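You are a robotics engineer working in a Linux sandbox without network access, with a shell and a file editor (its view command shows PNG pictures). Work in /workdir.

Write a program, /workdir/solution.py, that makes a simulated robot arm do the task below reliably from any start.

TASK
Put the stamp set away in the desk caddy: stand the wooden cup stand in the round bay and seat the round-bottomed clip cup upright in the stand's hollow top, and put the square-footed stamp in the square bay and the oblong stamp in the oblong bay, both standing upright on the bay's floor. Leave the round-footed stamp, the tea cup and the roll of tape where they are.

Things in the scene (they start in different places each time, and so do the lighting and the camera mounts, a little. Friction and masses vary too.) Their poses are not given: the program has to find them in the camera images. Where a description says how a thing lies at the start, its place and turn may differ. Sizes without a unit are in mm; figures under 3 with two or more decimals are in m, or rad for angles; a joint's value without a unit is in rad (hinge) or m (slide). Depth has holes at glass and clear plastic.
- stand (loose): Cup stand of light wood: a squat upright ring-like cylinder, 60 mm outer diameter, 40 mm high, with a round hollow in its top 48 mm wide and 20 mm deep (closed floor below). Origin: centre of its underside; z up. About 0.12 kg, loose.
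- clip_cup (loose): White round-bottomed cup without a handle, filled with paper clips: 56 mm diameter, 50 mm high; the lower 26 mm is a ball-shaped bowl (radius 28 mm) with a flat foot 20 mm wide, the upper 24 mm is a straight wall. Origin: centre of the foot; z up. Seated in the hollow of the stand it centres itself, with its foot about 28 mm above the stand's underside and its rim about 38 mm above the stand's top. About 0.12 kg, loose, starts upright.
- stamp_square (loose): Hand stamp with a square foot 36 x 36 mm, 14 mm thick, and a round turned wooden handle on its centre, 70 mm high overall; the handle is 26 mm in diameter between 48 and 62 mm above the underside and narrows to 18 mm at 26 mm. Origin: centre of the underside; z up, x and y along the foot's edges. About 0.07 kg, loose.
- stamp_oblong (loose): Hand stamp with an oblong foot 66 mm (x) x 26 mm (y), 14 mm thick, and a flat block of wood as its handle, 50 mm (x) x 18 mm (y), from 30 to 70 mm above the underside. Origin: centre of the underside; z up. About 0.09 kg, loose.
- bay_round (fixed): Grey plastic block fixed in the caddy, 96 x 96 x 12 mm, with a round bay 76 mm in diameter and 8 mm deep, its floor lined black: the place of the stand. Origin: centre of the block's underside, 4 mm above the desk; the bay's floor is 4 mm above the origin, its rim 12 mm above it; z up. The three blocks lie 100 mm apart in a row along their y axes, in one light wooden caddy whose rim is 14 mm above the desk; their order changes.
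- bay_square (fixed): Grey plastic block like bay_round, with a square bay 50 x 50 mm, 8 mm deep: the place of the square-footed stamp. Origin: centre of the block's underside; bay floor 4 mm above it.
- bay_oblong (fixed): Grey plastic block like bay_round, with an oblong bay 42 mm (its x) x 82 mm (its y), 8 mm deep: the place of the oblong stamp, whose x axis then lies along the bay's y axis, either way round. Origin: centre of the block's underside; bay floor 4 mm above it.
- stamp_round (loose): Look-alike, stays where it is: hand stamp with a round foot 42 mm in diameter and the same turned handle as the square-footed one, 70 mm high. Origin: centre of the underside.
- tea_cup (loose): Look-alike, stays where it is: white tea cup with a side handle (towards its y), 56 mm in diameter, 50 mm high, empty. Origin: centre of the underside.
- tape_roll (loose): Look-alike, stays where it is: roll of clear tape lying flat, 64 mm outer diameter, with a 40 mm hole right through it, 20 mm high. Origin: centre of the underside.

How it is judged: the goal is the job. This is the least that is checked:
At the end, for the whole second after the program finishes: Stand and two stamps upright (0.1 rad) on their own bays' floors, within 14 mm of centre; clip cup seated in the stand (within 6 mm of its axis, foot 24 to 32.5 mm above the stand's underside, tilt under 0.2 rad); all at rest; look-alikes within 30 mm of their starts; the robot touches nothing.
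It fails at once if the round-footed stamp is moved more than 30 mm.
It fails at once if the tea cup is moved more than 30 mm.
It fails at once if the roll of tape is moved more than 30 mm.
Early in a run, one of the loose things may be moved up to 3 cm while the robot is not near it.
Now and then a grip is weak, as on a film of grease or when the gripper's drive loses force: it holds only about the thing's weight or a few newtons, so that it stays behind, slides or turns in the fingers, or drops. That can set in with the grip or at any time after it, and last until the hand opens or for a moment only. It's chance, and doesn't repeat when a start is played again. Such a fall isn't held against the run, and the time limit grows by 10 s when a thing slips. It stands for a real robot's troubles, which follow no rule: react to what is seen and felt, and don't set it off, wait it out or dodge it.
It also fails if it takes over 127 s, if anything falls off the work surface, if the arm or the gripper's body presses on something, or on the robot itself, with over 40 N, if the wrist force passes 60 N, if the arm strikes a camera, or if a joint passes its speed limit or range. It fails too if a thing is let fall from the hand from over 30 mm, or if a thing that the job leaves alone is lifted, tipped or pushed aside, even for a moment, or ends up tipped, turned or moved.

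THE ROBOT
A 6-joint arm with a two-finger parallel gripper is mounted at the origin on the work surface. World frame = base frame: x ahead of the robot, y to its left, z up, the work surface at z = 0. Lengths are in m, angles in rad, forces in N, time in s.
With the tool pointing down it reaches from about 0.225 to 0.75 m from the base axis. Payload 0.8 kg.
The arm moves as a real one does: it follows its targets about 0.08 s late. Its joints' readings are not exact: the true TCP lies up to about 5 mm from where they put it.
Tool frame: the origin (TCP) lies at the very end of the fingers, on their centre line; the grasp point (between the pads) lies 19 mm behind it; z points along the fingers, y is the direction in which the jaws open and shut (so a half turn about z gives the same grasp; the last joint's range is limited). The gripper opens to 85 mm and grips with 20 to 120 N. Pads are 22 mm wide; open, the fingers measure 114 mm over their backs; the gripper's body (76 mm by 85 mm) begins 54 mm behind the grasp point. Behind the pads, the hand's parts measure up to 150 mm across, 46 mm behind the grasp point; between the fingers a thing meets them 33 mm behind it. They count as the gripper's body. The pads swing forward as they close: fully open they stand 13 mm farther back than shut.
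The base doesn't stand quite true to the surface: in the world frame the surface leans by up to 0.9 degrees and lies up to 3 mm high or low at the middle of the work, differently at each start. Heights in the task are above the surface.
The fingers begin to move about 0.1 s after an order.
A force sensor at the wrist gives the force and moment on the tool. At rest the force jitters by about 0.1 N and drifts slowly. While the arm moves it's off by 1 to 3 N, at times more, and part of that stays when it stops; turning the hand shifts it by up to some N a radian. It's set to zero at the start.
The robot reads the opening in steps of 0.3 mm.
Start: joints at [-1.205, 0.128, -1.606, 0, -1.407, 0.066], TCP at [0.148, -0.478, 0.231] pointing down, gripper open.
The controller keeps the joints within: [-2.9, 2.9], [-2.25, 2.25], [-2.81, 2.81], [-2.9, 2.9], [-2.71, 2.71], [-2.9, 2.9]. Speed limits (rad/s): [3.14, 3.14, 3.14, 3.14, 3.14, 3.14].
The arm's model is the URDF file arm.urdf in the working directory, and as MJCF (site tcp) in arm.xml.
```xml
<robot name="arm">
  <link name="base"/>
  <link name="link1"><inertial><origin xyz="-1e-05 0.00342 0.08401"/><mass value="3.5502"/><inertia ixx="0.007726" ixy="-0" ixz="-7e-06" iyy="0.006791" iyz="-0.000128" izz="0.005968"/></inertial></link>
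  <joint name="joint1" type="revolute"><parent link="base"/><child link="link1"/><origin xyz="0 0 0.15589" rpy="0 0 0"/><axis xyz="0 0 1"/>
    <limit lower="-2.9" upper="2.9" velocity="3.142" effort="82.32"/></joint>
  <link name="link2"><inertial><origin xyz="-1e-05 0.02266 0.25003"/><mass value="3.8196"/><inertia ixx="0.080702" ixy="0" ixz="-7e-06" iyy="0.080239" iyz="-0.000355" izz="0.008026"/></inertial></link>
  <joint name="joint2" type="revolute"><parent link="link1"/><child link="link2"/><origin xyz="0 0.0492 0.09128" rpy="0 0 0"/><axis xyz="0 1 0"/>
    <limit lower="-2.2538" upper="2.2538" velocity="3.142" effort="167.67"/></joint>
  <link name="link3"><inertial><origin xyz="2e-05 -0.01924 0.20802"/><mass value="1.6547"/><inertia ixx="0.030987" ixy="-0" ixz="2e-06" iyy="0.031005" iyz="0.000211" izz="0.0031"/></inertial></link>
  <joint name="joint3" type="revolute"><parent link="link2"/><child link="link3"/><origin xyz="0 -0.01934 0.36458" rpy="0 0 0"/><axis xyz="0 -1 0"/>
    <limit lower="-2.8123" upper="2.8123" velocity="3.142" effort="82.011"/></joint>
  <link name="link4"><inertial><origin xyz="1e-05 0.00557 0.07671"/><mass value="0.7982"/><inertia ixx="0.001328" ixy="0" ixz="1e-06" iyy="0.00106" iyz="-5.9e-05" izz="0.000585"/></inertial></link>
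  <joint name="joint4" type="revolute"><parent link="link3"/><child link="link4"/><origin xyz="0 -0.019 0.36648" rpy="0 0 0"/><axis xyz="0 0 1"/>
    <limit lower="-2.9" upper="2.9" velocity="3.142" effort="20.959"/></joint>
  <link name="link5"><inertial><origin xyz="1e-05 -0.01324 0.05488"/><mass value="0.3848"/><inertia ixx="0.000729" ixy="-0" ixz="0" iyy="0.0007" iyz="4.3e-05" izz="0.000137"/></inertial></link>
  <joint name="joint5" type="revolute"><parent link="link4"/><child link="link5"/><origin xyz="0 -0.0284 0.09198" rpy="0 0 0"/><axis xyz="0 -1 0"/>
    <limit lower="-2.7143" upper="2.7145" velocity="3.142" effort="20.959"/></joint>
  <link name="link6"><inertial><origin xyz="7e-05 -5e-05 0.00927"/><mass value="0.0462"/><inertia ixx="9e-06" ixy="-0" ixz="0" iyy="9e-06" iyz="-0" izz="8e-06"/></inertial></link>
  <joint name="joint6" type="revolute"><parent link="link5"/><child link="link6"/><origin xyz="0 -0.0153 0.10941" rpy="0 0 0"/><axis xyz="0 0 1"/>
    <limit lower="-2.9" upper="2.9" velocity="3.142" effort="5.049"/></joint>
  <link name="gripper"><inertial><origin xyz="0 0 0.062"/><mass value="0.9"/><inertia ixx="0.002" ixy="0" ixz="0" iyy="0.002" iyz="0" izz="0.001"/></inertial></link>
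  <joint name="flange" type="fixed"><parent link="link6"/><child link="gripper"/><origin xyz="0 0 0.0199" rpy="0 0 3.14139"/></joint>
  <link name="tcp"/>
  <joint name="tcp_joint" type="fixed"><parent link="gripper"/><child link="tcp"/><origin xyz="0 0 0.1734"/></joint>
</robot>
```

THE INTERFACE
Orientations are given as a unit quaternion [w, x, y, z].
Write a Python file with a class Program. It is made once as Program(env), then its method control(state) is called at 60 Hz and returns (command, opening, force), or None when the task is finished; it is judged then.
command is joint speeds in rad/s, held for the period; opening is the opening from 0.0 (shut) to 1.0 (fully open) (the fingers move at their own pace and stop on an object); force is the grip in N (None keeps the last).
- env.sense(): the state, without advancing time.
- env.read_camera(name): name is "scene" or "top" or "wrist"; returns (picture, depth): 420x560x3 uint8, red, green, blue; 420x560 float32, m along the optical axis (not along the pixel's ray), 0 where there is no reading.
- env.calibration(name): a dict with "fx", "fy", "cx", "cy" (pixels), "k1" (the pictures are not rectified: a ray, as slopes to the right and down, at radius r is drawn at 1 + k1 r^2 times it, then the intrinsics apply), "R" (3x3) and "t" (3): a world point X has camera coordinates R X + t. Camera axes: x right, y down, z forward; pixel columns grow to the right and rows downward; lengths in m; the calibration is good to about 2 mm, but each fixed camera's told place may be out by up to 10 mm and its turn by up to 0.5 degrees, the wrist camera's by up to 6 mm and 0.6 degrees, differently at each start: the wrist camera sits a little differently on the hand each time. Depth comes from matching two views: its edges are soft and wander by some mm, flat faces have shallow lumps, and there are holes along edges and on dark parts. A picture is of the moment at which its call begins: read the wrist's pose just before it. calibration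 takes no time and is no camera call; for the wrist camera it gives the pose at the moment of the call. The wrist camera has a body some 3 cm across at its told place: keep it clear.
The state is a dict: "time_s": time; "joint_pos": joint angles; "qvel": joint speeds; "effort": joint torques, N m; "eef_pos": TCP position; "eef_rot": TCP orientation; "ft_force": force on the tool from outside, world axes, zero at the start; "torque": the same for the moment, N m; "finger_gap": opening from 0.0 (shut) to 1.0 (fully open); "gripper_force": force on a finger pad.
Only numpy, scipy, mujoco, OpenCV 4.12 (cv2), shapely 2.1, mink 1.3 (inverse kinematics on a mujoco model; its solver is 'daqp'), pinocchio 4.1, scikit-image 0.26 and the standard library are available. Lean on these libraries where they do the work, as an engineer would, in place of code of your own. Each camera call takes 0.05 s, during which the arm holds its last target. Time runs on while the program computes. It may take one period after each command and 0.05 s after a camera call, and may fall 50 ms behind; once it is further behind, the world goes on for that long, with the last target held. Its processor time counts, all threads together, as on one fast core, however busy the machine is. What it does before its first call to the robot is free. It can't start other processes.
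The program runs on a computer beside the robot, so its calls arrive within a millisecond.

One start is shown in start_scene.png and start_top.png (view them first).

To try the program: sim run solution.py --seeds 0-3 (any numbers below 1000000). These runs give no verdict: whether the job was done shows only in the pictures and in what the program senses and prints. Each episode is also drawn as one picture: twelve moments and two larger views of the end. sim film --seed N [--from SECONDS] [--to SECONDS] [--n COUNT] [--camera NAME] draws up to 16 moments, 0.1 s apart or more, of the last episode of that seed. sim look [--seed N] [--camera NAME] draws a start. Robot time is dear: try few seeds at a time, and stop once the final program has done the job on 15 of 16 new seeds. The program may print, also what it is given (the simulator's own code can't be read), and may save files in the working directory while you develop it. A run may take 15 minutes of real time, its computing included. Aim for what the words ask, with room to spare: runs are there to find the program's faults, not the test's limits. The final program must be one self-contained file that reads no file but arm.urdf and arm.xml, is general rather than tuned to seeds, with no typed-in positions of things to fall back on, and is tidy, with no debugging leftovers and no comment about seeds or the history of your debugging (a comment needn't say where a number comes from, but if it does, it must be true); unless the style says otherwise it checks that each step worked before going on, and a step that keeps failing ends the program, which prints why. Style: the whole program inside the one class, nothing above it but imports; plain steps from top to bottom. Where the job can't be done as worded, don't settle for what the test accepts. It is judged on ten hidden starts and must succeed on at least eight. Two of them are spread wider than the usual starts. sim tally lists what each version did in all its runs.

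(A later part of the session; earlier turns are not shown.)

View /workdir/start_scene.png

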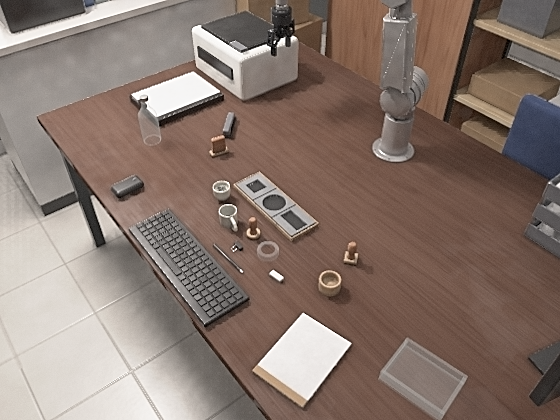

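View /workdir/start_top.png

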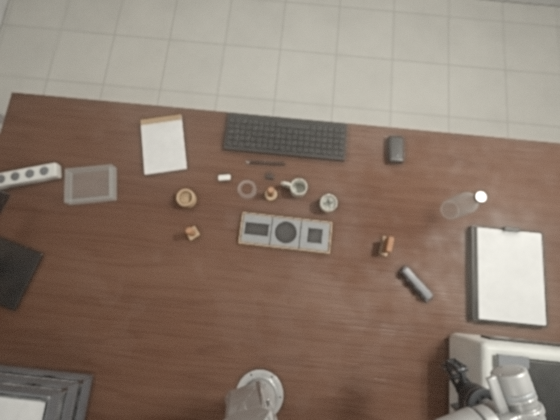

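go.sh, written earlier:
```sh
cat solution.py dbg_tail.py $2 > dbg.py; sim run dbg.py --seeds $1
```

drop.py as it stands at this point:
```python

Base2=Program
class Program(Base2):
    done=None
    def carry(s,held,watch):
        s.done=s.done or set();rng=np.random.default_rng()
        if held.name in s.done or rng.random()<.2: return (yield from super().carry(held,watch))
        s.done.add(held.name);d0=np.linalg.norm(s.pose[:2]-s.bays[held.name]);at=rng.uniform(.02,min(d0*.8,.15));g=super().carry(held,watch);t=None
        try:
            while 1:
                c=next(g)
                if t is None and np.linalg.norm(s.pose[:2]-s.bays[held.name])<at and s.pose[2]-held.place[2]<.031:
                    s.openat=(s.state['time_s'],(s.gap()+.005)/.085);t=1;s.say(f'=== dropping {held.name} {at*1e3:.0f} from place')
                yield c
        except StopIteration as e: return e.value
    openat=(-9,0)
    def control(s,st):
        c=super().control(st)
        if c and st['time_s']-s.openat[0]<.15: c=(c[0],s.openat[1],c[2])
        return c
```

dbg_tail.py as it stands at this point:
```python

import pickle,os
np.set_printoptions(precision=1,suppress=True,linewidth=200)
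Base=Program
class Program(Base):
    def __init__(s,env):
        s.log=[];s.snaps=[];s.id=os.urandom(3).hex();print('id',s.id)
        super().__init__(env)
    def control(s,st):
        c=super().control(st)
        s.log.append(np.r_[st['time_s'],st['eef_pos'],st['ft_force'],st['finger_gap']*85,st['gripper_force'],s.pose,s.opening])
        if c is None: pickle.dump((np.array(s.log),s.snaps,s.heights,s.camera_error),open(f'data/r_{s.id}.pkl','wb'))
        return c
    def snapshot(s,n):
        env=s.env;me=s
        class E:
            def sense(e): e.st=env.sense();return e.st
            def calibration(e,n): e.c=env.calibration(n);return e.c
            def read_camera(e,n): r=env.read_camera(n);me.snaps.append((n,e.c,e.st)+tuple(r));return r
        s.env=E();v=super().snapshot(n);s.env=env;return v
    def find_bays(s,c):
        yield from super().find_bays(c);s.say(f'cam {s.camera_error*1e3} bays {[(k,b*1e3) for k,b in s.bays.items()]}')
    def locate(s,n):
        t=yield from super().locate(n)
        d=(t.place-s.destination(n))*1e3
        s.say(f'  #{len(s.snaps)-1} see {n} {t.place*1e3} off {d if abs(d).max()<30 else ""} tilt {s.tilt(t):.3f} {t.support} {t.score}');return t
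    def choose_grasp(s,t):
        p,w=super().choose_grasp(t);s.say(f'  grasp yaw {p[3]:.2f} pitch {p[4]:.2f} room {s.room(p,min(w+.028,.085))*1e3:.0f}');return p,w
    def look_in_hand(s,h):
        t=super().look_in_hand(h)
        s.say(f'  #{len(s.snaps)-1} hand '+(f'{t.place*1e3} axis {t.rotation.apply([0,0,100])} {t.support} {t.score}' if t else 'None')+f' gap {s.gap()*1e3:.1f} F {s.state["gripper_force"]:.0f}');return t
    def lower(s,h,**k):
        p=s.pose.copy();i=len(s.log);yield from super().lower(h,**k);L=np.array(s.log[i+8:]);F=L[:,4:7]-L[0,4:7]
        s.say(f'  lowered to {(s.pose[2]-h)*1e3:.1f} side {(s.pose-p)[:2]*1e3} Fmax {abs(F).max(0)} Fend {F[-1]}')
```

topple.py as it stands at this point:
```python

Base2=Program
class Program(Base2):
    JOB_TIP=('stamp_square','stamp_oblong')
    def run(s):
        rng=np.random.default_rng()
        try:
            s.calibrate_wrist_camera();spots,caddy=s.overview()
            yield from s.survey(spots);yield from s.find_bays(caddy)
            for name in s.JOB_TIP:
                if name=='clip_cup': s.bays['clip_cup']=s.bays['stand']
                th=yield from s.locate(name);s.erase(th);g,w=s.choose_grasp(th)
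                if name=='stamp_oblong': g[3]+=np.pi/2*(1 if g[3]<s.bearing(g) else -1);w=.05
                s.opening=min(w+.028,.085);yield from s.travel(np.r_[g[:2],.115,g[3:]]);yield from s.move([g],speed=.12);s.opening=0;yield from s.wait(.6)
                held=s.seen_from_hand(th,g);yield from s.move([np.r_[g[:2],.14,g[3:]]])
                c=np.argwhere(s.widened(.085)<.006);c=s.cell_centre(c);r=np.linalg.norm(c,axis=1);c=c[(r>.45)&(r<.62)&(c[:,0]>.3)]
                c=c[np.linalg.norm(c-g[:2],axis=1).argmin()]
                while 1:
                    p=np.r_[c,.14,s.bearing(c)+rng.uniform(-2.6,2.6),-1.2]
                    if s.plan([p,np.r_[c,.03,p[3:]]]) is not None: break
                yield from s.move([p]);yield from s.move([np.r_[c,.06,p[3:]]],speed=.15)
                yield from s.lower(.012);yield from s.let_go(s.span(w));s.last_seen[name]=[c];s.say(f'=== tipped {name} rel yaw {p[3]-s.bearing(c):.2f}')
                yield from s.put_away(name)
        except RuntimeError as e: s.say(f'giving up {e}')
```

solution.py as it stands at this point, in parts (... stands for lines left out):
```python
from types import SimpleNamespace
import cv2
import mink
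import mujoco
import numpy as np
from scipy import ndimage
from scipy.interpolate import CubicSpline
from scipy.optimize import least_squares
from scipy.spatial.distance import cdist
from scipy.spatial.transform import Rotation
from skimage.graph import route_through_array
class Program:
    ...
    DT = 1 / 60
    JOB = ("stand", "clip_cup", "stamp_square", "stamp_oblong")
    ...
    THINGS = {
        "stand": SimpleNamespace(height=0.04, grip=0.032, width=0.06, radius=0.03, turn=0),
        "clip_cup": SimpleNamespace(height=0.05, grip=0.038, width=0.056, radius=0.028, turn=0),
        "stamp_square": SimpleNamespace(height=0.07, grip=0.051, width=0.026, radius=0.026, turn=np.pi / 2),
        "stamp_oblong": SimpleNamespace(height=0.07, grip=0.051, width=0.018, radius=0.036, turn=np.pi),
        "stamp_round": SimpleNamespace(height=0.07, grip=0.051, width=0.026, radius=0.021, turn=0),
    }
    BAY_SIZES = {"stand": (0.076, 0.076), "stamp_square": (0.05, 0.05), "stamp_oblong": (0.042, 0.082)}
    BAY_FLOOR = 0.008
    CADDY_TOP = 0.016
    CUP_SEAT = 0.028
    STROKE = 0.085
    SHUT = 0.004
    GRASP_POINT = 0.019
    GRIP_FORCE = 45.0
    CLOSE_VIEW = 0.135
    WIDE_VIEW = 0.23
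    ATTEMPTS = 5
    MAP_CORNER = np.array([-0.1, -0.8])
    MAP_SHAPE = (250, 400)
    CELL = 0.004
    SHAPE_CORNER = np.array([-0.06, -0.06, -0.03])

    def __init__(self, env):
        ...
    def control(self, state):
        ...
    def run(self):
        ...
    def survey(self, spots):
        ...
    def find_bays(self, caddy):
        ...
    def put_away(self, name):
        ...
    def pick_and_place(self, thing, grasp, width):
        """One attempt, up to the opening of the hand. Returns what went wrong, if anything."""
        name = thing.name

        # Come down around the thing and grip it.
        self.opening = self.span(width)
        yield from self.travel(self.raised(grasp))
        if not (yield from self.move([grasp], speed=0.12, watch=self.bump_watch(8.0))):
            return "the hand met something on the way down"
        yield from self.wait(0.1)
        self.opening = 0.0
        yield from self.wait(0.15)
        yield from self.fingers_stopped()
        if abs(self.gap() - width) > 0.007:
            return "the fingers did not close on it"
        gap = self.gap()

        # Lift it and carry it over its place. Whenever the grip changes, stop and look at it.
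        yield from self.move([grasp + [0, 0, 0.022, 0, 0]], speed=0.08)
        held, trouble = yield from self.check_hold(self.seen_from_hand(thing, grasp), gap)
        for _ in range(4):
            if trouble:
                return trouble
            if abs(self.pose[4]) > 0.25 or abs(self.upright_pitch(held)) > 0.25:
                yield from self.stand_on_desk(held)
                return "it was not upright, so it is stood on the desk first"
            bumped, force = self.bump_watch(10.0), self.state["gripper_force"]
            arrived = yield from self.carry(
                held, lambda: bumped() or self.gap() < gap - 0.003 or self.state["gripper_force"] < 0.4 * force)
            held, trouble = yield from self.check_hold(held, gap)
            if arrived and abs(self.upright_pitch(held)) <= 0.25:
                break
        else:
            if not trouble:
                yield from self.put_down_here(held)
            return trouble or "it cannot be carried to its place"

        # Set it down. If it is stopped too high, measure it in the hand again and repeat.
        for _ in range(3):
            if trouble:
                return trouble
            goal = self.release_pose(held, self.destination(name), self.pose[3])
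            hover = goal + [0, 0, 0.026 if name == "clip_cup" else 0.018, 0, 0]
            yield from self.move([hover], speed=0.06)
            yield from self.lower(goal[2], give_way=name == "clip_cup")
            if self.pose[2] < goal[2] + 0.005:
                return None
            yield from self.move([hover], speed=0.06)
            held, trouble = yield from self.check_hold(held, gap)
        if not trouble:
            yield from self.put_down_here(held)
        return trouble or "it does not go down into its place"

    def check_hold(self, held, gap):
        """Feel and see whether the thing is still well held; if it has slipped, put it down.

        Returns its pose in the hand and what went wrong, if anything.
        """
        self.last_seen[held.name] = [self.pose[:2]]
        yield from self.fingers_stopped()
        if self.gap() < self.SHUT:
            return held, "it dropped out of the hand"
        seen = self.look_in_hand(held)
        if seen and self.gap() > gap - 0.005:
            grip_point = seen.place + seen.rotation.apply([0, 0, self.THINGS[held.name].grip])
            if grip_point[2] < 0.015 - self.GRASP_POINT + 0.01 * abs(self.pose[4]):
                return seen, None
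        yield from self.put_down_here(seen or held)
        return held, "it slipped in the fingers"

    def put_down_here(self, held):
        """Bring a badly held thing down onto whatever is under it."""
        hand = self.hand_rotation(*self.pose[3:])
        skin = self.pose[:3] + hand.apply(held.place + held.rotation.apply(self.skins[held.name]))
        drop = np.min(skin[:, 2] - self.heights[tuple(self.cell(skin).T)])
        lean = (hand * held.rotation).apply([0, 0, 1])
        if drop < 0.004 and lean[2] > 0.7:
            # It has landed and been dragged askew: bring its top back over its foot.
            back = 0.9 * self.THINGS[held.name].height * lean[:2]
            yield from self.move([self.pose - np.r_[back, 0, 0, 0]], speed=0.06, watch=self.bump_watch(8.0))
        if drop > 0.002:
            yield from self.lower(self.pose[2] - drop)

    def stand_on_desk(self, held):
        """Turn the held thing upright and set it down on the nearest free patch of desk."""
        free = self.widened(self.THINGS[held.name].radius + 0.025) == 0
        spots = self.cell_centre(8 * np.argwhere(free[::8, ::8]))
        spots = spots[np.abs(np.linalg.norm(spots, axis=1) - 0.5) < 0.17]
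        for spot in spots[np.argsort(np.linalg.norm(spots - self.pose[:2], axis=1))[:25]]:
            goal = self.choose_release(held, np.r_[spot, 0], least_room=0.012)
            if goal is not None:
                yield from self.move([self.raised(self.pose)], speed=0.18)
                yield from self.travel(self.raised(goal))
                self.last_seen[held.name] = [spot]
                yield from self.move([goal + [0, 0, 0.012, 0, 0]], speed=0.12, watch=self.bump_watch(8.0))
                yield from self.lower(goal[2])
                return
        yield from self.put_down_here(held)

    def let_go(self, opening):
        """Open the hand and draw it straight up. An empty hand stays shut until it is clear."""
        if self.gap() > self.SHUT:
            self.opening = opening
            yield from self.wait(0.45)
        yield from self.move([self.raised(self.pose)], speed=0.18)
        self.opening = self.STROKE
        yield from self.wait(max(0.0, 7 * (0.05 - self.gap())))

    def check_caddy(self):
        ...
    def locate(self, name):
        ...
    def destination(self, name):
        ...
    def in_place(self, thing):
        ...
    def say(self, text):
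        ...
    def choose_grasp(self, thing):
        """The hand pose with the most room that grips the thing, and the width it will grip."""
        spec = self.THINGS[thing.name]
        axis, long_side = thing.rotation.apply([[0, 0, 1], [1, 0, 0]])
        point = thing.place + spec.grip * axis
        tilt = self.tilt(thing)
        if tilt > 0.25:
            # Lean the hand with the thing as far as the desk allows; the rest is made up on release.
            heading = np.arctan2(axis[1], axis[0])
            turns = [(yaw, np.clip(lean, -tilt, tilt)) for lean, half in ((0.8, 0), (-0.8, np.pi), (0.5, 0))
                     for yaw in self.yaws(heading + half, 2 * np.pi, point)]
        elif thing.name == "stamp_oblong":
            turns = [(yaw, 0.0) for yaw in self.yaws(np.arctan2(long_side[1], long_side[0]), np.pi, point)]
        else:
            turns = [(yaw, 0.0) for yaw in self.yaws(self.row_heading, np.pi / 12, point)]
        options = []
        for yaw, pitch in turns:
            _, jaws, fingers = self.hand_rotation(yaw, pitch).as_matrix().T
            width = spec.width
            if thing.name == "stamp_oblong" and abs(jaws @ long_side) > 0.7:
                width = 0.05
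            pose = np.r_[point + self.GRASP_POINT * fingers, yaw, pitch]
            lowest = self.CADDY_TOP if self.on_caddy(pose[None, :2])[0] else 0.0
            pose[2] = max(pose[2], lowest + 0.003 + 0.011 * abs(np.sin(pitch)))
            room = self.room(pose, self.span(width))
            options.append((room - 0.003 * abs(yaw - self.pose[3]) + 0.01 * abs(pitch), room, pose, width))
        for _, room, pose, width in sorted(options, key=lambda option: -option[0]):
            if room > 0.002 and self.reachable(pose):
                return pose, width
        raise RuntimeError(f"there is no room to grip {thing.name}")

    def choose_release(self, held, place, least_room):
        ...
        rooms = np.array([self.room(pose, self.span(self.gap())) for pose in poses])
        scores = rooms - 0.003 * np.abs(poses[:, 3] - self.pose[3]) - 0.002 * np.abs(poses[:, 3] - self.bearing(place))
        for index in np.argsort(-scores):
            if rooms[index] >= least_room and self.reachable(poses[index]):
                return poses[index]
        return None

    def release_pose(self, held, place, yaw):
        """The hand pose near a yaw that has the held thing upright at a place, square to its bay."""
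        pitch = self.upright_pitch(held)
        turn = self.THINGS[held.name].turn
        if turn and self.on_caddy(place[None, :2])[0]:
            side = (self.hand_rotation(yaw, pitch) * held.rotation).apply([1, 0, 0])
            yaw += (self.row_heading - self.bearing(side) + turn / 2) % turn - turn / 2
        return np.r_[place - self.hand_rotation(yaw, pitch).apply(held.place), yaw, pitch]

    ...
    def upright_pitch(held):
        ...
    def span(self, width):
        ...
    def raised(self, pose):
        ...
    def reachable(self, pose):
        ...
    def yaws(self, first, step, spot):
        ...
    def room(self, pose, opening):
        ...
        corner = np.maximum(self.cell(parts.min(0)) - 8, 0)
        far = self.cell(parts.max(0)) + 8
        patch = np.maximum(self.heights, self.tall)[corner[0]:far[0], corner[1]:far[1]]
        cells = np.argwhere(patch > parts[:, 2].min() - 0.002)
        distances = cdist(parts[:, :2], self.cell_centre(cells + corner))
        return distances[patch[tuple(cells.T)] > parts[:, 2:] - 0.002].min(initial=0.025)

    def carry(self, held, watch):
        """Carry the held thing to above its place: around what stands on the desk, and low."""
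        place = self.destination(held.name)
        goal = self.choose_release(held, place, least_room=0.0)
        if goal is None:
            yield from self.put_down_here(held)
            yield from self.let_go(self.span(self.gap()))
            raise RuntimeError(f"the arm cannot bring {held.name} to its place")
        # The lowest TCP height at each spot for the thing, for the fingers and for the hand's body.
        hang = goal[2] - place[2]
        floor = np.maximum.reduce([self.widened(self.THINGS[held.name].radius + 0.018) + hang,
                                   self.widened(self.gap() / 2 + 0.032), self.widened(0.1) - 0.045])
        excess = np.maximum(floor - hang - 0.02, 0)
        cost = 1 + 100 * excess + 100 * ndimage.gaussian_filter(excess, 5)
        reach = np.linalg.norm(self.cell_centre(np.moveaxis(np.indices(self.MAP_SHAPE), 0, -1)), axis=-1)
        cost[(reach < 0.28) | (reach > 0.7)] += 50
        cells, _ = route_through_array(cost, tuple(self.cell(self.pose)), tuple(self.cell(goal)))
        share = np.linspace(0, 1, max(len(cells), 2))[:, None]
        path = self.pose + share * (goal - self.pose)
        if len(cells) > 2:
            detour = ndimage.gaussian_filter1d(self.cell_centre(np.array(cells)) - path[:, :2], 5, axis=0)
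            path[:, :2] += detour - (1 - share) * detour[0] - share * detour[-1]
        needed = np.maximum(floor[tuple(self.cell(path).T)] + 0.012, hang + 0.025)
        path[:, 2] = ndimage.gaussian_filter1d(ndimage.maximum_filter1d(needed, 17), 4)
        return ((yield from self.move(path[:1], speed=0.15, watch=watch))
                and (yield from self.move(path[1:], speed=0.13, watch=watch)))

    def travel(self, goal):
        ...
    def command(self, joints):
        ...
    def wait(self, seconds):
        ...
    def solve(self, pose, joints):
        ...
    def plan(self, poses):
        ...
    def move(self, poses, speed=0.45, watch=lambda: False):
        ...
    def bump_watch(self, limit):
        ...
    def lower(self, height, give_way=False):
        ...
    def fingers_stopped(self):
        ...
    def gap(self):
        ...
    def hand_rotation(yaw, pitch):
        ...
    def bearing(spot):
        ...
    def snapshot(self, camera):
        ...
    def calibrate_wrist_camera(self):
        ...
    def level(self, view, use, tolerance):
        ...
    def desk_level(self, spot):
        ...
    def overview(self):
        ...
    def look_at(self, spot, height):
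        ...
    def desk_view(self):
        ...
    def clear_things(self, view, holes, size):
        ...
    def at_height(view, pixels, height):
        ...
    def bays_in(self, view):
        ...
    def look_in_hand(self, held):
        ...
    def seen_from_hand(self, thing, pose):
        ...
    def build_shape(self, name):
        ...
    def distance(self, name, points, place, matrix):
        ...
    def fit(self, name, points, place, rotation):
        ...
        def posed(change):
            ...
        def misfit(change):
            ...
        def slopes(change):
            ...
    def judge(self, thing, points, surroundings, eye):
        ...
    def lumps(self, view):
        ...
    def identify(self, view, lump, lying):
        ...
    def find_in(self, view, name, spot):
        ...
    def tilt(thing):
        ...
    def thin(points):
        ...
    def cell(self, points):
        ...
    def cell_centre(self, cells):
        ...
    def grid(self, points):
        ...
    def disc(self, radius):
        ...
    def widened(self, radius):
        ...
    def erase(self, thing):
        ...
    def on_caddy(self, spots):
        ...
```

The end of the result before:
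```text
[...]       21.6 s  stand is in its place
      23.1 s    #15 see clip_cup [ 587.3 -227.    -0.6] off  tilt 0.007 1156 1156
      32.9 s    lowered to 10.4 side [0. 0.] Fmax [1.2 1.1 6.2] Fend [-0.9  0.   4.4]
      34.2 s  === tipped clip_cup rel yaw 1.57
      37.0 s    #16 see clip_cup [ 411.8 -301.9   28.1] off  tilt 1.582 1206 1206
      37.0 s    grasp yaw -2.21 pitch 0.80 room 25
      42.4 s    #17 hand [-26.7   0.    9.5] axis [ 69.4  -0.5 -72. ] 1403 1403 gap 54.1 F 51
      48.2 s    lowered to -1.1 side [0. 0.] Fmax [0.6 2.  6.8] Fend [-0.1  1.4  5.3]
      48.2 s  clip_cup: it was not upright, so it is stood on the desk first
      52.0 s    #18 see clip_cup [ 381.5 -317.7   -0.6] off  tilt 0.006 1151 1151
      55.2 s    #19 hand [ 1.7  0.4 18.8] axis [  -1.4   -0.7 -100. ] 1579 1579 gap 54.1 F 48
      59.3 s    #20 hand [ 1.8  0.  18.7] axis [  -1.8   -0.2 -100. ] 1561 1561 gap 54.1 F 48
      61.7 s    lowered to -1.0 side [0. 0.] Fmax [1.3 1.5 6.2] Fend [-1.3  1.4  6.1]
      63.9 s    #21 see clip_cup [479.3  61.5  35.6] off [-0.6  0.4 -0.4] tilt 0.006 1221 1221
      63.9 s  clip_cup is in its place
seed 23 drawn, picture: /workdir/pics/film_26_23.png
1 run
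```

```bash
cd /workdir; rm data/r_*; python - <<'E'
exec(open('ed.py').read())
between('''        seen = self.look_in_hand(held)
        if seen and self.gap()''','''        lean = (hand * held''','''        seen = self.look_in_hand(held)
        if seen and self.gap() > gap - 0.005:
            if self.slide(held, seen) < 0.012:
                return seen, None
            skin = self.skin_over_desk(seen)
            if np.ptp(self.heights[tuple(self.cell(skin).T)]) > 0.005:
                # Let go over an edge, it would topple: keep it if it still comes along.
                yield from self.move([self.pose + [0, 0, 0.008, 0, 0]], speed=0.08)
                yield from self.fingers_stopped()
                held, seen = seen, self.look_in_hand(seen)
                if seen and self.gap() > gap - 0.005 and self.slide(held, seen) < 0.003:
                    return seen, None
        if self.gap() > self.SHUT:
            yield from self.put_down_here(seen or held)
        return held, "it slipped in the fingers"

    def slide(self, before, after):
        """How far the gripped part of a thing has moved in the hand."""
        grip = [0, 0, self.THINGS[before.name].grip]
        return np.linalg.norm(after.place + after.rotation.apply(grip) - before.place - before.rotation.apply(grip))

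    def skin_over_desk(self, held):
        in_tool = held.place + held.rotation.apply(self.skins[held.name])
        return self.pose[:3] + self.hand_rotation(*self.pose[3:]).apply(in_tool)

    def put_down_here(self, held):
        """Bring a badly held thing down onto whatever is under it."""
        skin = self.skin_over_desk(held)
        drop = np.min(skin[:, 2] - self.heights[tuple(self.cell(skin).T)])
''')
rep("lean = (hand * held.rotation)","lean = (self.hand_rotation(*self.pose[3:]) * held.rotation)")
rep('''            bumped, force = self.bump_watch(10.0), self.state["gripper_force"]
            arrived = yield from self.carry(
                held, lambda: bumped() or self.gap() < gap - 0.003 or self.state["gripper_force"] < 0.4 * force)
''','''            arrived = yield from self.carry(held)
''')
rep("def carry(self, held, watch):","def carry(self, held):")
rep('''        """Carry the held thing to above its place: around what stands on the desk, and low."""
''','''        """Carry the held thing to above its place: around what stands on the desk, and low.

        Stops short and returns False if the hand is bumped or its grip changes.
        """
        bumped, gap, force = self.bump_watch(10.0), self.gap(), self.state["gripper_force"]

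        def watch():
            return bumped() or self.gap() < gap - 0.003 or self.state["gripper_force"] < min(0.4 * force, force - 3)

''')
between("    def stand_on_desk(self, held):","    def let_go(",'''    def set_aside(self, held):
        """Set a toppled thing on the nearest free patch of desk: upright, or else with room around it."""
        free = self.widened(self.THINGS[held.name].radius + 0.025) == 0
        spots = self.cell_centre(10 * np.argwhere(free[::10, ::10]))
        spots = spots[np.abs(np.linalg.norm(spots, axis=1) - 0.5) < 0.17]
        for spot in spots[np.argsort(np.linalg.norm(spots - self.pose[:2], axis=1))[:30]]:
            # Leaning further than this, the camera or the wrist would meet the desk.
            if -1.3 < self.upright_pitch(held) < 0.95:
                goal = self.choose_release(held, np.r_[spot, 0], least_room=0.012)
            else:
                goal = self.choose_laying(held, spot)
            if goal is not None:
                yield from self.move([self.raised(self.pose)], speed=0.18)
                yield from self.travel(self.raised(goal))
                self.last_seen[held.name] = [spot]
                yield from self.move([goal + [0, 0, 0.012, 0, 0]], speed=0.12, watch=self.bump_watch(8.0))
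                yield from self.lower(goal[2])
                return
        yield from self.put_down_here(held)

''')
rep("self.stand_on_desk(held)","self.set_aside(held)")
rep("it was not upright, so it is stood on the desk first","it was not upright, so it is set on the desk first")
rep('''    def release_pose(self''','''    def choose_laying(self, held, spot):
        """A hand pose that lays the held thing at a spot where a leaning hand can grip it, if any."""
        upright = self.upright_pitch(held)
        side = -np.sign(upright)
        pitch = upright + side * np.pi / 2
        skin = self.hand_rotation(0, pitch).apply(held.place + held.rotation.apply(self.skins[held.name]))
        for yaw in sorted(self.yaws(self.bearing(spot), np.pi / 4, spot), key=lambda yaw: abs(yaw - self.pose[3])):
            goal, leaning = np.r_[spot, -skin[:, 2].min(), yaw, pitch], np.r_[spot, 0.012, yaw, 0.8 * side]
            if all(self.room(pose, self.STROKE) > 0.024 and self.reachable(pose) for pose in (leaning, goal)):
                return goal
        return None

    def release_pose(self''')
rep("((0.8, 0), (-0.8, np.pi), (0.5, 0))\n                     for yaw","leans\n                     for yaw")
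rep('''            # Lean the hand with the thing as far as the desk allows; the rest is made up on release.
''','''            # Lean the hand with the thing as far as there is room; the rest is made up on release.
            leans = (0.8, 0), (-0.8, np.pi), (0.5, 0), (0, 0), (0, np.pi)
''')
rep("+ 0.01 * abs(pitch), room","+ 0.025 * abs(pitch), room")
rep("ATTEMPTS = 5","ATTEMPTS = 6")
save()
t=open('drop.py').read().replace("held,watch","held").replace("rng.random()<.2","rng.random()<(.2 if 'stamp' in held.name else .5)");open('drop.py','w').write(t)
t=open('dbg_tail.py').read().replace("+tuple(r));","+(None,r[1]));").replace("s.snaps,s.heights","s.snaps[-25:],s.heights");open('dbg_tail.py','w').write(t)
t=open('topple.py').read().replace("('stamp_square','stamp_oblong')","('stamp_oblong',)")
t+='''
    once=True
    def choose_grasp(s,t):
        if s.tilt(t)>1 and s.once:
            s.once=False;R=s.room;s.room=lambda p,o:0 if abs(p[4])>.1 else R(p,o)
            r=super().choose_grasp(t);del s.room;return r
        return super().choose_grasp(t)
'''
open('topple3.py','w').write(t)
E
F='grasp yaw.*pitch 0.00 room 25\|is in its place\|drawn'; sh go.sh 30-33 drop.py | grep -v "$F"; sh go.sh 21 topple3.py| grep -v "$F"
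```

```text
seed 30: ran (72.52 s, 2.37 s of it while the program computed)
  peaks (forces smoothed over 0.04 s; joint_speed as a share of its limit): {'wrist_N': 9.4, 'joint_speed': 0.55}
  printed:
    id 4cee07
      11.1 s  cam [-3.3  0.1  1.7] bays [('stand', array([ 463.9, -173. ])), ('stamp_square', array([461.5, -74.2])), ('stamp_oblong', array([458.1,  25.4]))]
      12.6 s    #11 see stand [ 608.4 -328.5    0. ] off  tilt 0.001 1309 1309
      15.8 s    #12 hand [-1.  -0.6 15.2] axis [  -2.4    1.5 -100. ] 1949 1949 gap 59.1 F 49
      16.3 s    #13 hand [-1.4 -0.5 21.8] axis [  -0.3    0.6 -100. ] 1896 1896 gap 58.5 F 48
      18.7 s    #14 hand [-1.4 -0.5 21.7] axis [  -0.6    0.6 -100. ] 1878 1878 gap 58.5 F 48
      20.8 s    lowered to -1.9 side [0. 0.] Fmax [ 1.8  2.1 10.5] Fend [-1.5  2.  10.4]
      23.0 s    #15 see stand [ 465.5 -171.9    7.9] off [ 1.7  1.1 -0.1] tilt 0.007 1372 1372
      24.7 s    #16 see clip_cup [515.9 274.1  -0.7] off  tilt 0.011 1142 1142
      28.0 s    #17 hand [-0.7 -0.1 20.7] axis [  -1.3    0.2 -100. ] 1597 1597 gap 54.4 F 48
      32.4 s    #18 hand [-0.8 -0.2 20.7] axis [  -0.8    0.2 -100. ] 1583 1583 gap 54.4 F 48
      35.0 s    lowered to -2.7 side [-0.2 -0.1] Fmax [2.2 0.8 5.8] Fend [-2.2  0.   5.8]
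      37.3 s    #19 see clip_cup [ 466.  -171.2   35.4] off [ 0.4  0.7 -0.6] tilt 0.009 1198 1198
      38.9 s    #20 see stamp_square [ 471.5 -402.    -0.1] off  tilt 0.020 470 470
      42.2 s    #21 hand [ 0.7 -0.1 33. ] axis [ -3.5  -0.2 -99.9] 831 831 gap 24.5 F 44
      45.1 s  === dropping stamp_square 95 from place
      45.6 s    #22 hand None gap 19.2 F 37
      46.0 s    lowered to 18.2 side [0. 0.] Fmax [1.5 1.2 8.1] Fend [-1.3 -0.5  6. ]
      46.0 s  stamp_square: it slipped in the fingers
      48.0 s    #23 see stamp_square [ 389.2 -110.6   -0.1] off  tilt 0.019 373 373
      51.2 s    #24 hand [ 0.6 -0.1 32.8] axis [  -2.7   -0.  -100. ] 854 854 gap 24.8 F 24
      52.6 s    #25 hand [ 0.8  0.1 32.8] axis [ -3.4  -0.4 -99.9] 869 869 gap 24.8 F 24
      54.7 s    lowered to -2.3 side [0. 0.] Fmax [0.7 0.4 3.3] Fend [-0.3  0.3  3. ]
      56.8 s    #26 see stamp_square [461.6 -72.4   7.9] off [ 0.1  1.8 -0.1] tilt 0.010 460 460
      57.9 s    #27 see stamp_oblong [578.8 -91.8  -0.1] off  tilt 0.019 452 452
      61.1 s    #28 hand [ 0.8 -1.8 33.5] axis [ -3.3  -1.5 -99.9] 870 852 gap 17.3 F 48
      62.1 s  === dropping stamp_oblong 127 from place
      62.5 s    #29 hand [ 0.7  1.3 55.2] axis [ -3.5  -6.3 -99.7] 822 816 gap 16.7 F 46
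      63.1 s    #30 hand [ 0.4  1.4 55.3] axis [ -3.3  -6.4 -99.7] 806 796 gap 16.7 F 45
      64.8 s    #31 hand [ 0.5  1.  55.3] axis [ -3.4  -5.9 -99.8] 797 783 gap 16.7 F 46
      67.0 s    lowered to -1.9 side [0. 0.] Fmax [0.8 1.9 6.7] Fend [-0.7  1.3  6.3]
      69.7 s    #32 see stamp_oblong [461.3  27.4   7.9] off [ 3.2  2.  -0.1] tilt 0.035 543 543
      70.8 s  everything is put away
seed 31: ran (86.54 s, 9.49 s of it while the program computed)
  peaks (forces smoothed over 0.04 s; joint_speed as a share of its limit): {'wrist_N': 9.25, 'joint_speed': 0.55}
  printed:
    id 0a3258
      11.7 s  cam [3.2 3.9 1. ] bays [('stamp_oblong', array([ 478.5, -157.5])), ('stand', array([480.5,  42.3])), ('stamp_square', array([479.5, -58.1]))]
      13.2 s    #11 see stand [669.6 224.3   0.1] off  tilt 0.005 1330 1330
      16.4 s    #12 hand [ 0.4  0.1 13.9] axis [  -1.1   -0.1 -100. ] 1951 1951 gap 57.6 F 49
      18.0 s  === dropping stand 108 from place
      18.8 s  stand: it dropped out of the hand
      20.8 s    #13 see stand [539.2 140.4   0.1] off  tilt 0.003 1401 1401
      24.2 s    #14 hand [ 0.4  0.1 14. ] axis [  -0.3   -0.6 -100. ] 1978 1978 gap 58.5 F 48
      25.8 s    #15 hand [ 0.4 -0.1 13.9] axis [  -0.8   -0.3 -100. ] 1953 1953 gap 58.5 F 48
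      27.8 s    lowered to -0.1 side [0. 0.] Fmax [2.1 1.  8.3] Fend [-2.1  0.3  7.7]
      30.2 s    #16 see stand [481.2  41.4   8. ] off [ 0.7 -1.   0. ] tilt 0.003 1367 1367
      31.8 s    #17 see clip_cup [462.4 456.9  -0.5] off  tilt 0.009 1150 1150
      35.1 s    #18 hand [ 1.6  0.4 19.2] axis [ -3.1  -1.1 -99.9] 1611 1611 gap 54.1 F 48
      39.4 s    #19 hand [ 1.5  0.1 19.1] axis [  -2.6   -0.5 -100. ] 1575 1575 gap 54.1 F 48
      41.8 s    lowered to -1.5 side [-0.   0.1] Fmax [1.6 1.  6.7] Fend [-1.4  0.7  6.5]
      44.0 s    #20 see clip_cup [480.5  40.6  35.6] off [-0.7 -0.8 -0.4] tilt 0.006 1182 1182
      45.5 s    #21 see stamp_square [668.6  97.9   0.1] off  tilt 0.009 440 440
      48.6 s    #22 hand [ 1.6 -0.3 32.1] axis [  -2.2    0.5 -100. ] 776 776 gap 24.2 F 44
      50.5 s  === dropping stamp_square 55 from place
      51.0 s    #23 hand [ 7.5  1.5 48.2] axis [  -2.1   -2.2 -100. ] 770 770 gap 23.9 F 44
      51.5 s    #24 hand [ 7.9  1.  50.1] axis [  -2.3   -1.1 -100. ] 745 745 gap 23.6 F 44
      52.6 s    #25 hand [ 7.8  1.  50. ] axis [  -2.    -0.8 -100. ] 742 742 gap 23.6 F 44
      54.7 s    lowered to -1.1 side [0. 0.] Fmax [ 1.9  0.9 10.1] Fend [-1.9  0.7  9.8]
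      57.2 s    #26 see stamp_square [478.7 -58.7   8.1] off [-0.8 -0.6  0.1] tilt 0.005 430 430
      58.8 s    #27 see stamp_oblong [536.5 303.3   0.1] off  tilt 0.021 463 463
      62.0 s    #28 hand [-0.9  1.1 32.1] axis [  -0.2    2.  -100. ] 807 799 gap 17.3 F 47
      65.5 s  === dropping stamp_oblong 125 from place
      66.0 s    #29 hand [ 6.   5.2 63.9] axis [  -0.2   -2.8 -100. ] 621 595 gap 16.0 F 45
      66.3 s  stamp_oblong: it slipped in the fingers
      83.4 s  giving up: stamp_oblong was not found again
seed 32: ran (67.26 s, 2.38 s of it while the program computed)
  peaks (forces smoothed over 0.04 s; joint_speed as a share of its limit): {'wrist_N': 11.18, 'joint_speed': 0.55}
  printed:
    id 78650f
      10.4 s  cam [ 0.5 -1.  -2.1] bays [('stand', array([448.2,  -1. ])), ('stamp_square', array([453.9,  99.5])), ('stamp_oblong', array([ 441.7, -100.3]))]
      11.8 s    #11 see stand [ 639.2 -162.     0. ] off  tilt 0.002 1349 1349
      14.9 s    #12 hand [ 0.2 -0.5 13. ] axis [  -1.4    1.2 -100. ] 2021 2021 gap 58.2 F 48
      17.7 s    #13 hand [ 0.6 -0.7 12.8] axis [ -2.2   2.4 -99.9] 1985 1985 gap 58.2 F 48
      19.7 s    lowered to -0.3 side [0. 0.] Fmax [ 2.   1.3 11.9] Fend [-1.3  0.9  9.9]
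      21.9 s    #14 see stand [448.7  -1.4   8. ] off [ 0.6 -0.4  0. ] tilt 0.005 1367 1367
      23.2 s    #15 see clip_cup [676.   52.6  -0.5] off  tilt 0.015 1139 1139
      26.4 s    #16 hand [ 0.6 -0.1 18.7] axis [  -1.4    0.2 -100. ] 1598 1598 gap 54.4 F 48
      29.2 s    #17 hand [ 0.4  0.  18.7] axis [  -1.1   -0.  -100. ] 1580 1580 gap 54.4 F 48
      31.6 s    lowered to -1.1 side [ 0. -0.] Fmax [1.7 0.5 5.8] Fend [-1.4 -0.1  5.7]
      33.6 s    #18 see clip_cup [449.3  -1.3  35.7] off [ 0.5  0.  -0.3] tilt 0.010 1237 1237
      35.1 s    #19 see stamp_square [505.3 321.7   0.2] off  tilt 0.005 464 464
      38.3 s    #20 hand [ 0.8 -0.5 32.1] axis [  -1.8    0.3 -100. ] 835 835 gap 24.5 F 44
      39.8 s  === dropping stamp_square 86 from place
      40.3 s    #21 hand None gap 19.2 F 38
      40.8 s    lowered to 16.2 side [0. 0.] Fmax [ 2.   0.7 10.1] Fend [-2.  -0.2  8.6]
      40.8 s  stamp_square: it slipped in the fingers
      42.8 s    #22 see stamp_square [461.7 172.7   0.3] off  tilt 0.019 411 411
      46.0 s    #23 hand [ 0.9 -0.5 32.1] axis [  -2.5    0.7 -100. ] 850 850 gap 24.2 F 44
      47.3 s    #24 hand [ 1.  -0.8 32.2] axis [  -2.5    0.9 -100. ] 861 861 gap 24.2 F 44
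      49.3 s    lowered to -0.7 side [0. 0.] Fmax [ 2.9  0.6 11.5] Fend [-2.7  0.3 11.2]
      51.4 s    #25 see stamp_square [453.5  99.    8.1] off [-0.4 -0.6  0.1] tilt 0.005 438 438
      52.9 s    #26 see stamp_oblong [ 564.9 -190.7    0. ] off  tilt 0.034 458 458
      56.1 s    #27 hand [ 0.8  0.2 31.8] axis [  -0.1    3.  -100. ] 783 767 gap 17.9 F 13
      56.9 s  === dropping stamp_oblong 118 from place
      57.3 s    #28 hand [ 4.1 -0.  64. ] axis [ -0.2   4.1 -99.9] 668 664 gap 16.4 F 45
      57.9 s    #29 hand [ 4.3  0.8 64.1] axis [  -0.3    2.8 -100. ] 635 629 gap 16.4 F 44
      59.6 s    #30 hand [ 4.1 -0.3 64.1] axis [ -0.4   4.5 -99.9] 664 656 gap 16.4 F 45
      61.6 s    lowered to -0.3 side [0. 0.] Fmax [ 2.   1.3 10.5] Fend [-1.9  0.  10.5]
      64.1 s    #31 see stamp_oblong [442.2 -98.1   8. ] off [0.6 2.2 0. ] tilt 0.019 584 584
      65.3 s  everything is put away
seed 33: ran (96.92 s, 2.82 s of it while the program computed)
  peaks (forces smoothed over 0.04 s; joint_speed as a share of its limit): {'wrist_N': 10.66, 'joint_speed': 0.56}
  printed:
    id 8ff032
      10.7 s  cam [ 5.5 -0.2  0.9] bays [('stand', array([507.6, 211.7])), ('stamp_square', array([499.5, 112.2])), ('stamp_oblong', array([491.8,  13.1]))]
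      12.1 s    #11 see stand [508.3 427.7  -0. ] off  tilt 0.007 1314 1314
      15.3 s    #12 hand [ 0.6 -0.4 13.8] axis [   0.7    1.1 -100. ] 1874 1874 gap 59.1 F 49
      16.8 s  === dropping stand 84 from place
      17.6 s    #13 hand None gap 5.7 F 39
      18.1 s    lowered to 12.0 side [0. 0.] Fmax [0.5 0.7 5.1] Fend [-0.4  0.3  4.9]
      18.1 s  stand: it slipped in the fingers
      20.1 s    #14 see stand [491.3 293.7   7.5] off  tilt 0.256 1456 1454
      20.1 s    grasp yaw 1.51 pitch 0.26 room 25
      24.3 s    #15 hand [-0.7  0.1 14. ] axis [   0.4    0.2 -100. ] 1992 1992 gap 59.1 F 49
      28.9 s    lowered to -0.7 side [0. 0.] Fmax [1.3 0.9 6.9] Fend [-1.1 -0.8  6.8]
      28.9 s  stand: it was not upright, so it is set on the desk first
      31.5 s    #16 see stand [502.6 361.8  -0.1] off  tilt 0.007 1328 1328
      34.8 s    #17 hand [-0.1 -0.4 13.7] axis [   0.5    1.1 -100. ] 1839 1839 gap 58.5 F 48
      36.7 s    #18 hand [-0.1 -0.4 13.7] axis [   0.7    1.2 -100. ] 1850 1850 gap 58.5 F 48
      38.7 s    lowered to -1.1 side [0. 0.] Fmax [1.8 0.8 9.6] Fend [-1.8 -0.2  9.3]
      40.9 s    #19 see stand [509.  211.2   8. ] off [ 1.5 -0.5 -0. ] tilt 0.002 1361 1361
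      42.1 s    #20 see clip_cup [636.9 332.2  -0.7] off  tilt 0.005 1126 1126
      45.3 s    #21 hand [ 0.1  0.1 18.9] axis [  -0.3   -0.  -100. ] 1566 1566 gap 54.4 F 49
      47.5 s    #22 hand [ 0.3 -0.  18.8] axis [  -0.5    0.1 -100. ] 1573 1573 gap 54.4 F 49
      50.0 s    lowered to -1.4 side [0. 0.] Fmax [1.6 0.5 6.1] Fend [-1.4 -0.3  5.9]
      52.0 s    #23 see clip_cup [509.7 211.5  35.5] off [ 0.6  0.2 -0.5] tilt 0.010 1274 1274
      54.0 s    #24 see stamp_square [ 631.9 -208.1   -0. ] off  tilt 0.012 456 456
      57.3 s    #25 hand [ 1.3 -0.3 32.1] axis [  -1.7    0.8 -100. ] 788 788 gap 25.5 F 10
      59.6 s  === dropping stamp_square 123 from place
      60.1 s    #26 hand [ 1.4 -0.4 47.7] axis [  -2.2    0.5 -100. ] 728 728 gap 23.9 F 44
      60.7 s    #27 hand [ 1.6 -0.2 47.7] axis [  -3.     0.1 -100. ] 752 752 gap 23.9 F 44
      62.3 s    #28 hand [ 1.7 -0.8 47.6] axis [  -2.8    1.2 -100. ] 723 723 gap 23.9 F 44
      64.3 s    lowered to -0.7 side [0. 0.] Fmax [0.4 1.6 6.2] Fend [-0.4 -1.1  5. ]
      66.9 s    #29 see stamp_square [498.8 112.7   8.1] off [-0.7  0.5  0.1] tilt 0.009 399 399
      68.1 s    #30 see stamp_oblong [621.7 -12.7   0.1] off  tilt 0.004 498 498
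      71.8 s    #31 hand [ 1.4  0.3 55.7] axis [ -0.1   3.2 -99.9] 665 655 gap 17.6 F 8
      72.2 s  stamp_oblong: it slipped in the fingers
      74.8 s    #32 see stamp_oblong [620.  -12.3  -0. ] off  tilt 0.005 517 517
      78.7 s    #33 hand [ 1.3 -0.8 32.1] axis [  -0.1   -2.3 -100. ] 801 791 gap 17.3 F 47
      80.0 s  === dropping stamp_oblong 21 from place
      80.4 s    #34 hand [-3.1 -1.8 55.4] axis [   0.2   -1.7 -100. ] 687 683 gap 16.7 F 46
      80.7 s  stamp_oblong: it slipped in the fingers
      83.4 s    #35 see stamp_oblong [497.8   8.4   8. ] off [ 6.  -4.7 -0. ] tilt 0.002 508 500
      86.0 s    #37 see stamp_oblong [497.6   4.5   8. ] off [ 5.8 -8.6 -0. ] tilt 0.007 499 499
      89.8 s    #38 hand [ 2.5 -0.8 32.1] axis [  -0.    -2.5 -100. ] 733 725 gap 17.3 F 48
      90.6 s    #39 hand [ 2.5 -0.7 32.1] axis [  -0.3   -2.6 -100. ] 730 720 gap 17.3 F 48
      92.7 s    lowered to -0.9 side [0. 0.] Fmax [ 2.1  0.9 10.8] Fend [-2.   0.7 10.6]
      95.4 s    #40 see stamp_oblong [492.   10.9   8. ] off [ 0.2 -2.2 -0. ] tilt 0.011 493 493
      95.4 s  everything is put away
4 run
seed 21: ran (67.95 s, 3.4 s of it while the program computed)
  peaks (forces smoothed over 0.04 s; joint_speed as a share of its limit): {'wrist_N': 7.85, 'joint_speed': 0.56}
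  printed:
    id f66f0a
      13.1 s  cam [ 1.8 -0.2 -0.8] bays [('stand', array([474.1, 162.2])), ('stamp_square', array([462.2,  62.2])), ('stamp_oblong', array([450.3, -36.7]))]
      14.6 s    #12 see stamp_oblong [566.6 375.7   0.1] off  tilt 0.004 512 512
      22.9 s    lowered to 10.6 side [0. 0.] Fmax [1.6 2.3 4.1] Fend [-1.6 -1.4  3.6]
      24.2 s  === tipped stamp_oblong rel yaw 0.54
      27.3 s    #13 see stamp_oblong [524.6 363.5  13.2] off  tilt 1.630 1314 1298
      31.4 s    #14 hand [51.8  1.9 -8.9] axis [-99.9   2.1   4.4] 1453 1453 gap 48.8 F 46
      35.6 s    lowered to -2.1 side [0. 0.] Fmax [1.  0.7 4.3] Fend [-0.9 -0.6  4. ]
      35.6 s  stamp_oblong: it was not upright, so it is set on the desk first
      39.8 s    #16 see stamp_oblong [510.5 373.1  13.3] off  tilt 1.635 1346 1336
      39.8 s    grasp yaw 1.40 pitch -0.80 room 25
      45.2 s    #17 hand [28.4  2.9 25.5] axis [-73.7  -0.5 -67.5] 1618 1618 gap 48.4 F 48
      51.3 s    lowered to -0.7 side [0. 0.] Fmax [1.  0.5 4.2] Fend [ 0.2 -0.4  3. ]
      51.3 s  stamp_oblong: it was not upright, so it is set on the desk first
      54.6 s    #18 see stamp_oblong [500.6 323.4   0.1] off  tilt 0.007 496 496
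      58.1 s    #19 hand [ 0.2  0.4 37.3] axis [  1.6   3.2 -99.9] 753 747 gap 17.3 F 50
      61.7 s    #20 hand [ 0.1 -0.2 37.1] axis [  1.9   4.2 -99.9] 770 760 gap 17.3 F 50
      63.7 s    lowered to -0.3 side [0. 0.] Fmax [1.3 1.8 8.9] Fend [-1.2  1.   8.6]
      66.5 s    #21 see stamp_oblong [450.9 -37.    8.1] off [ 0.6 -0.3  0.1] tilt 0.009 512 512
1 run
```

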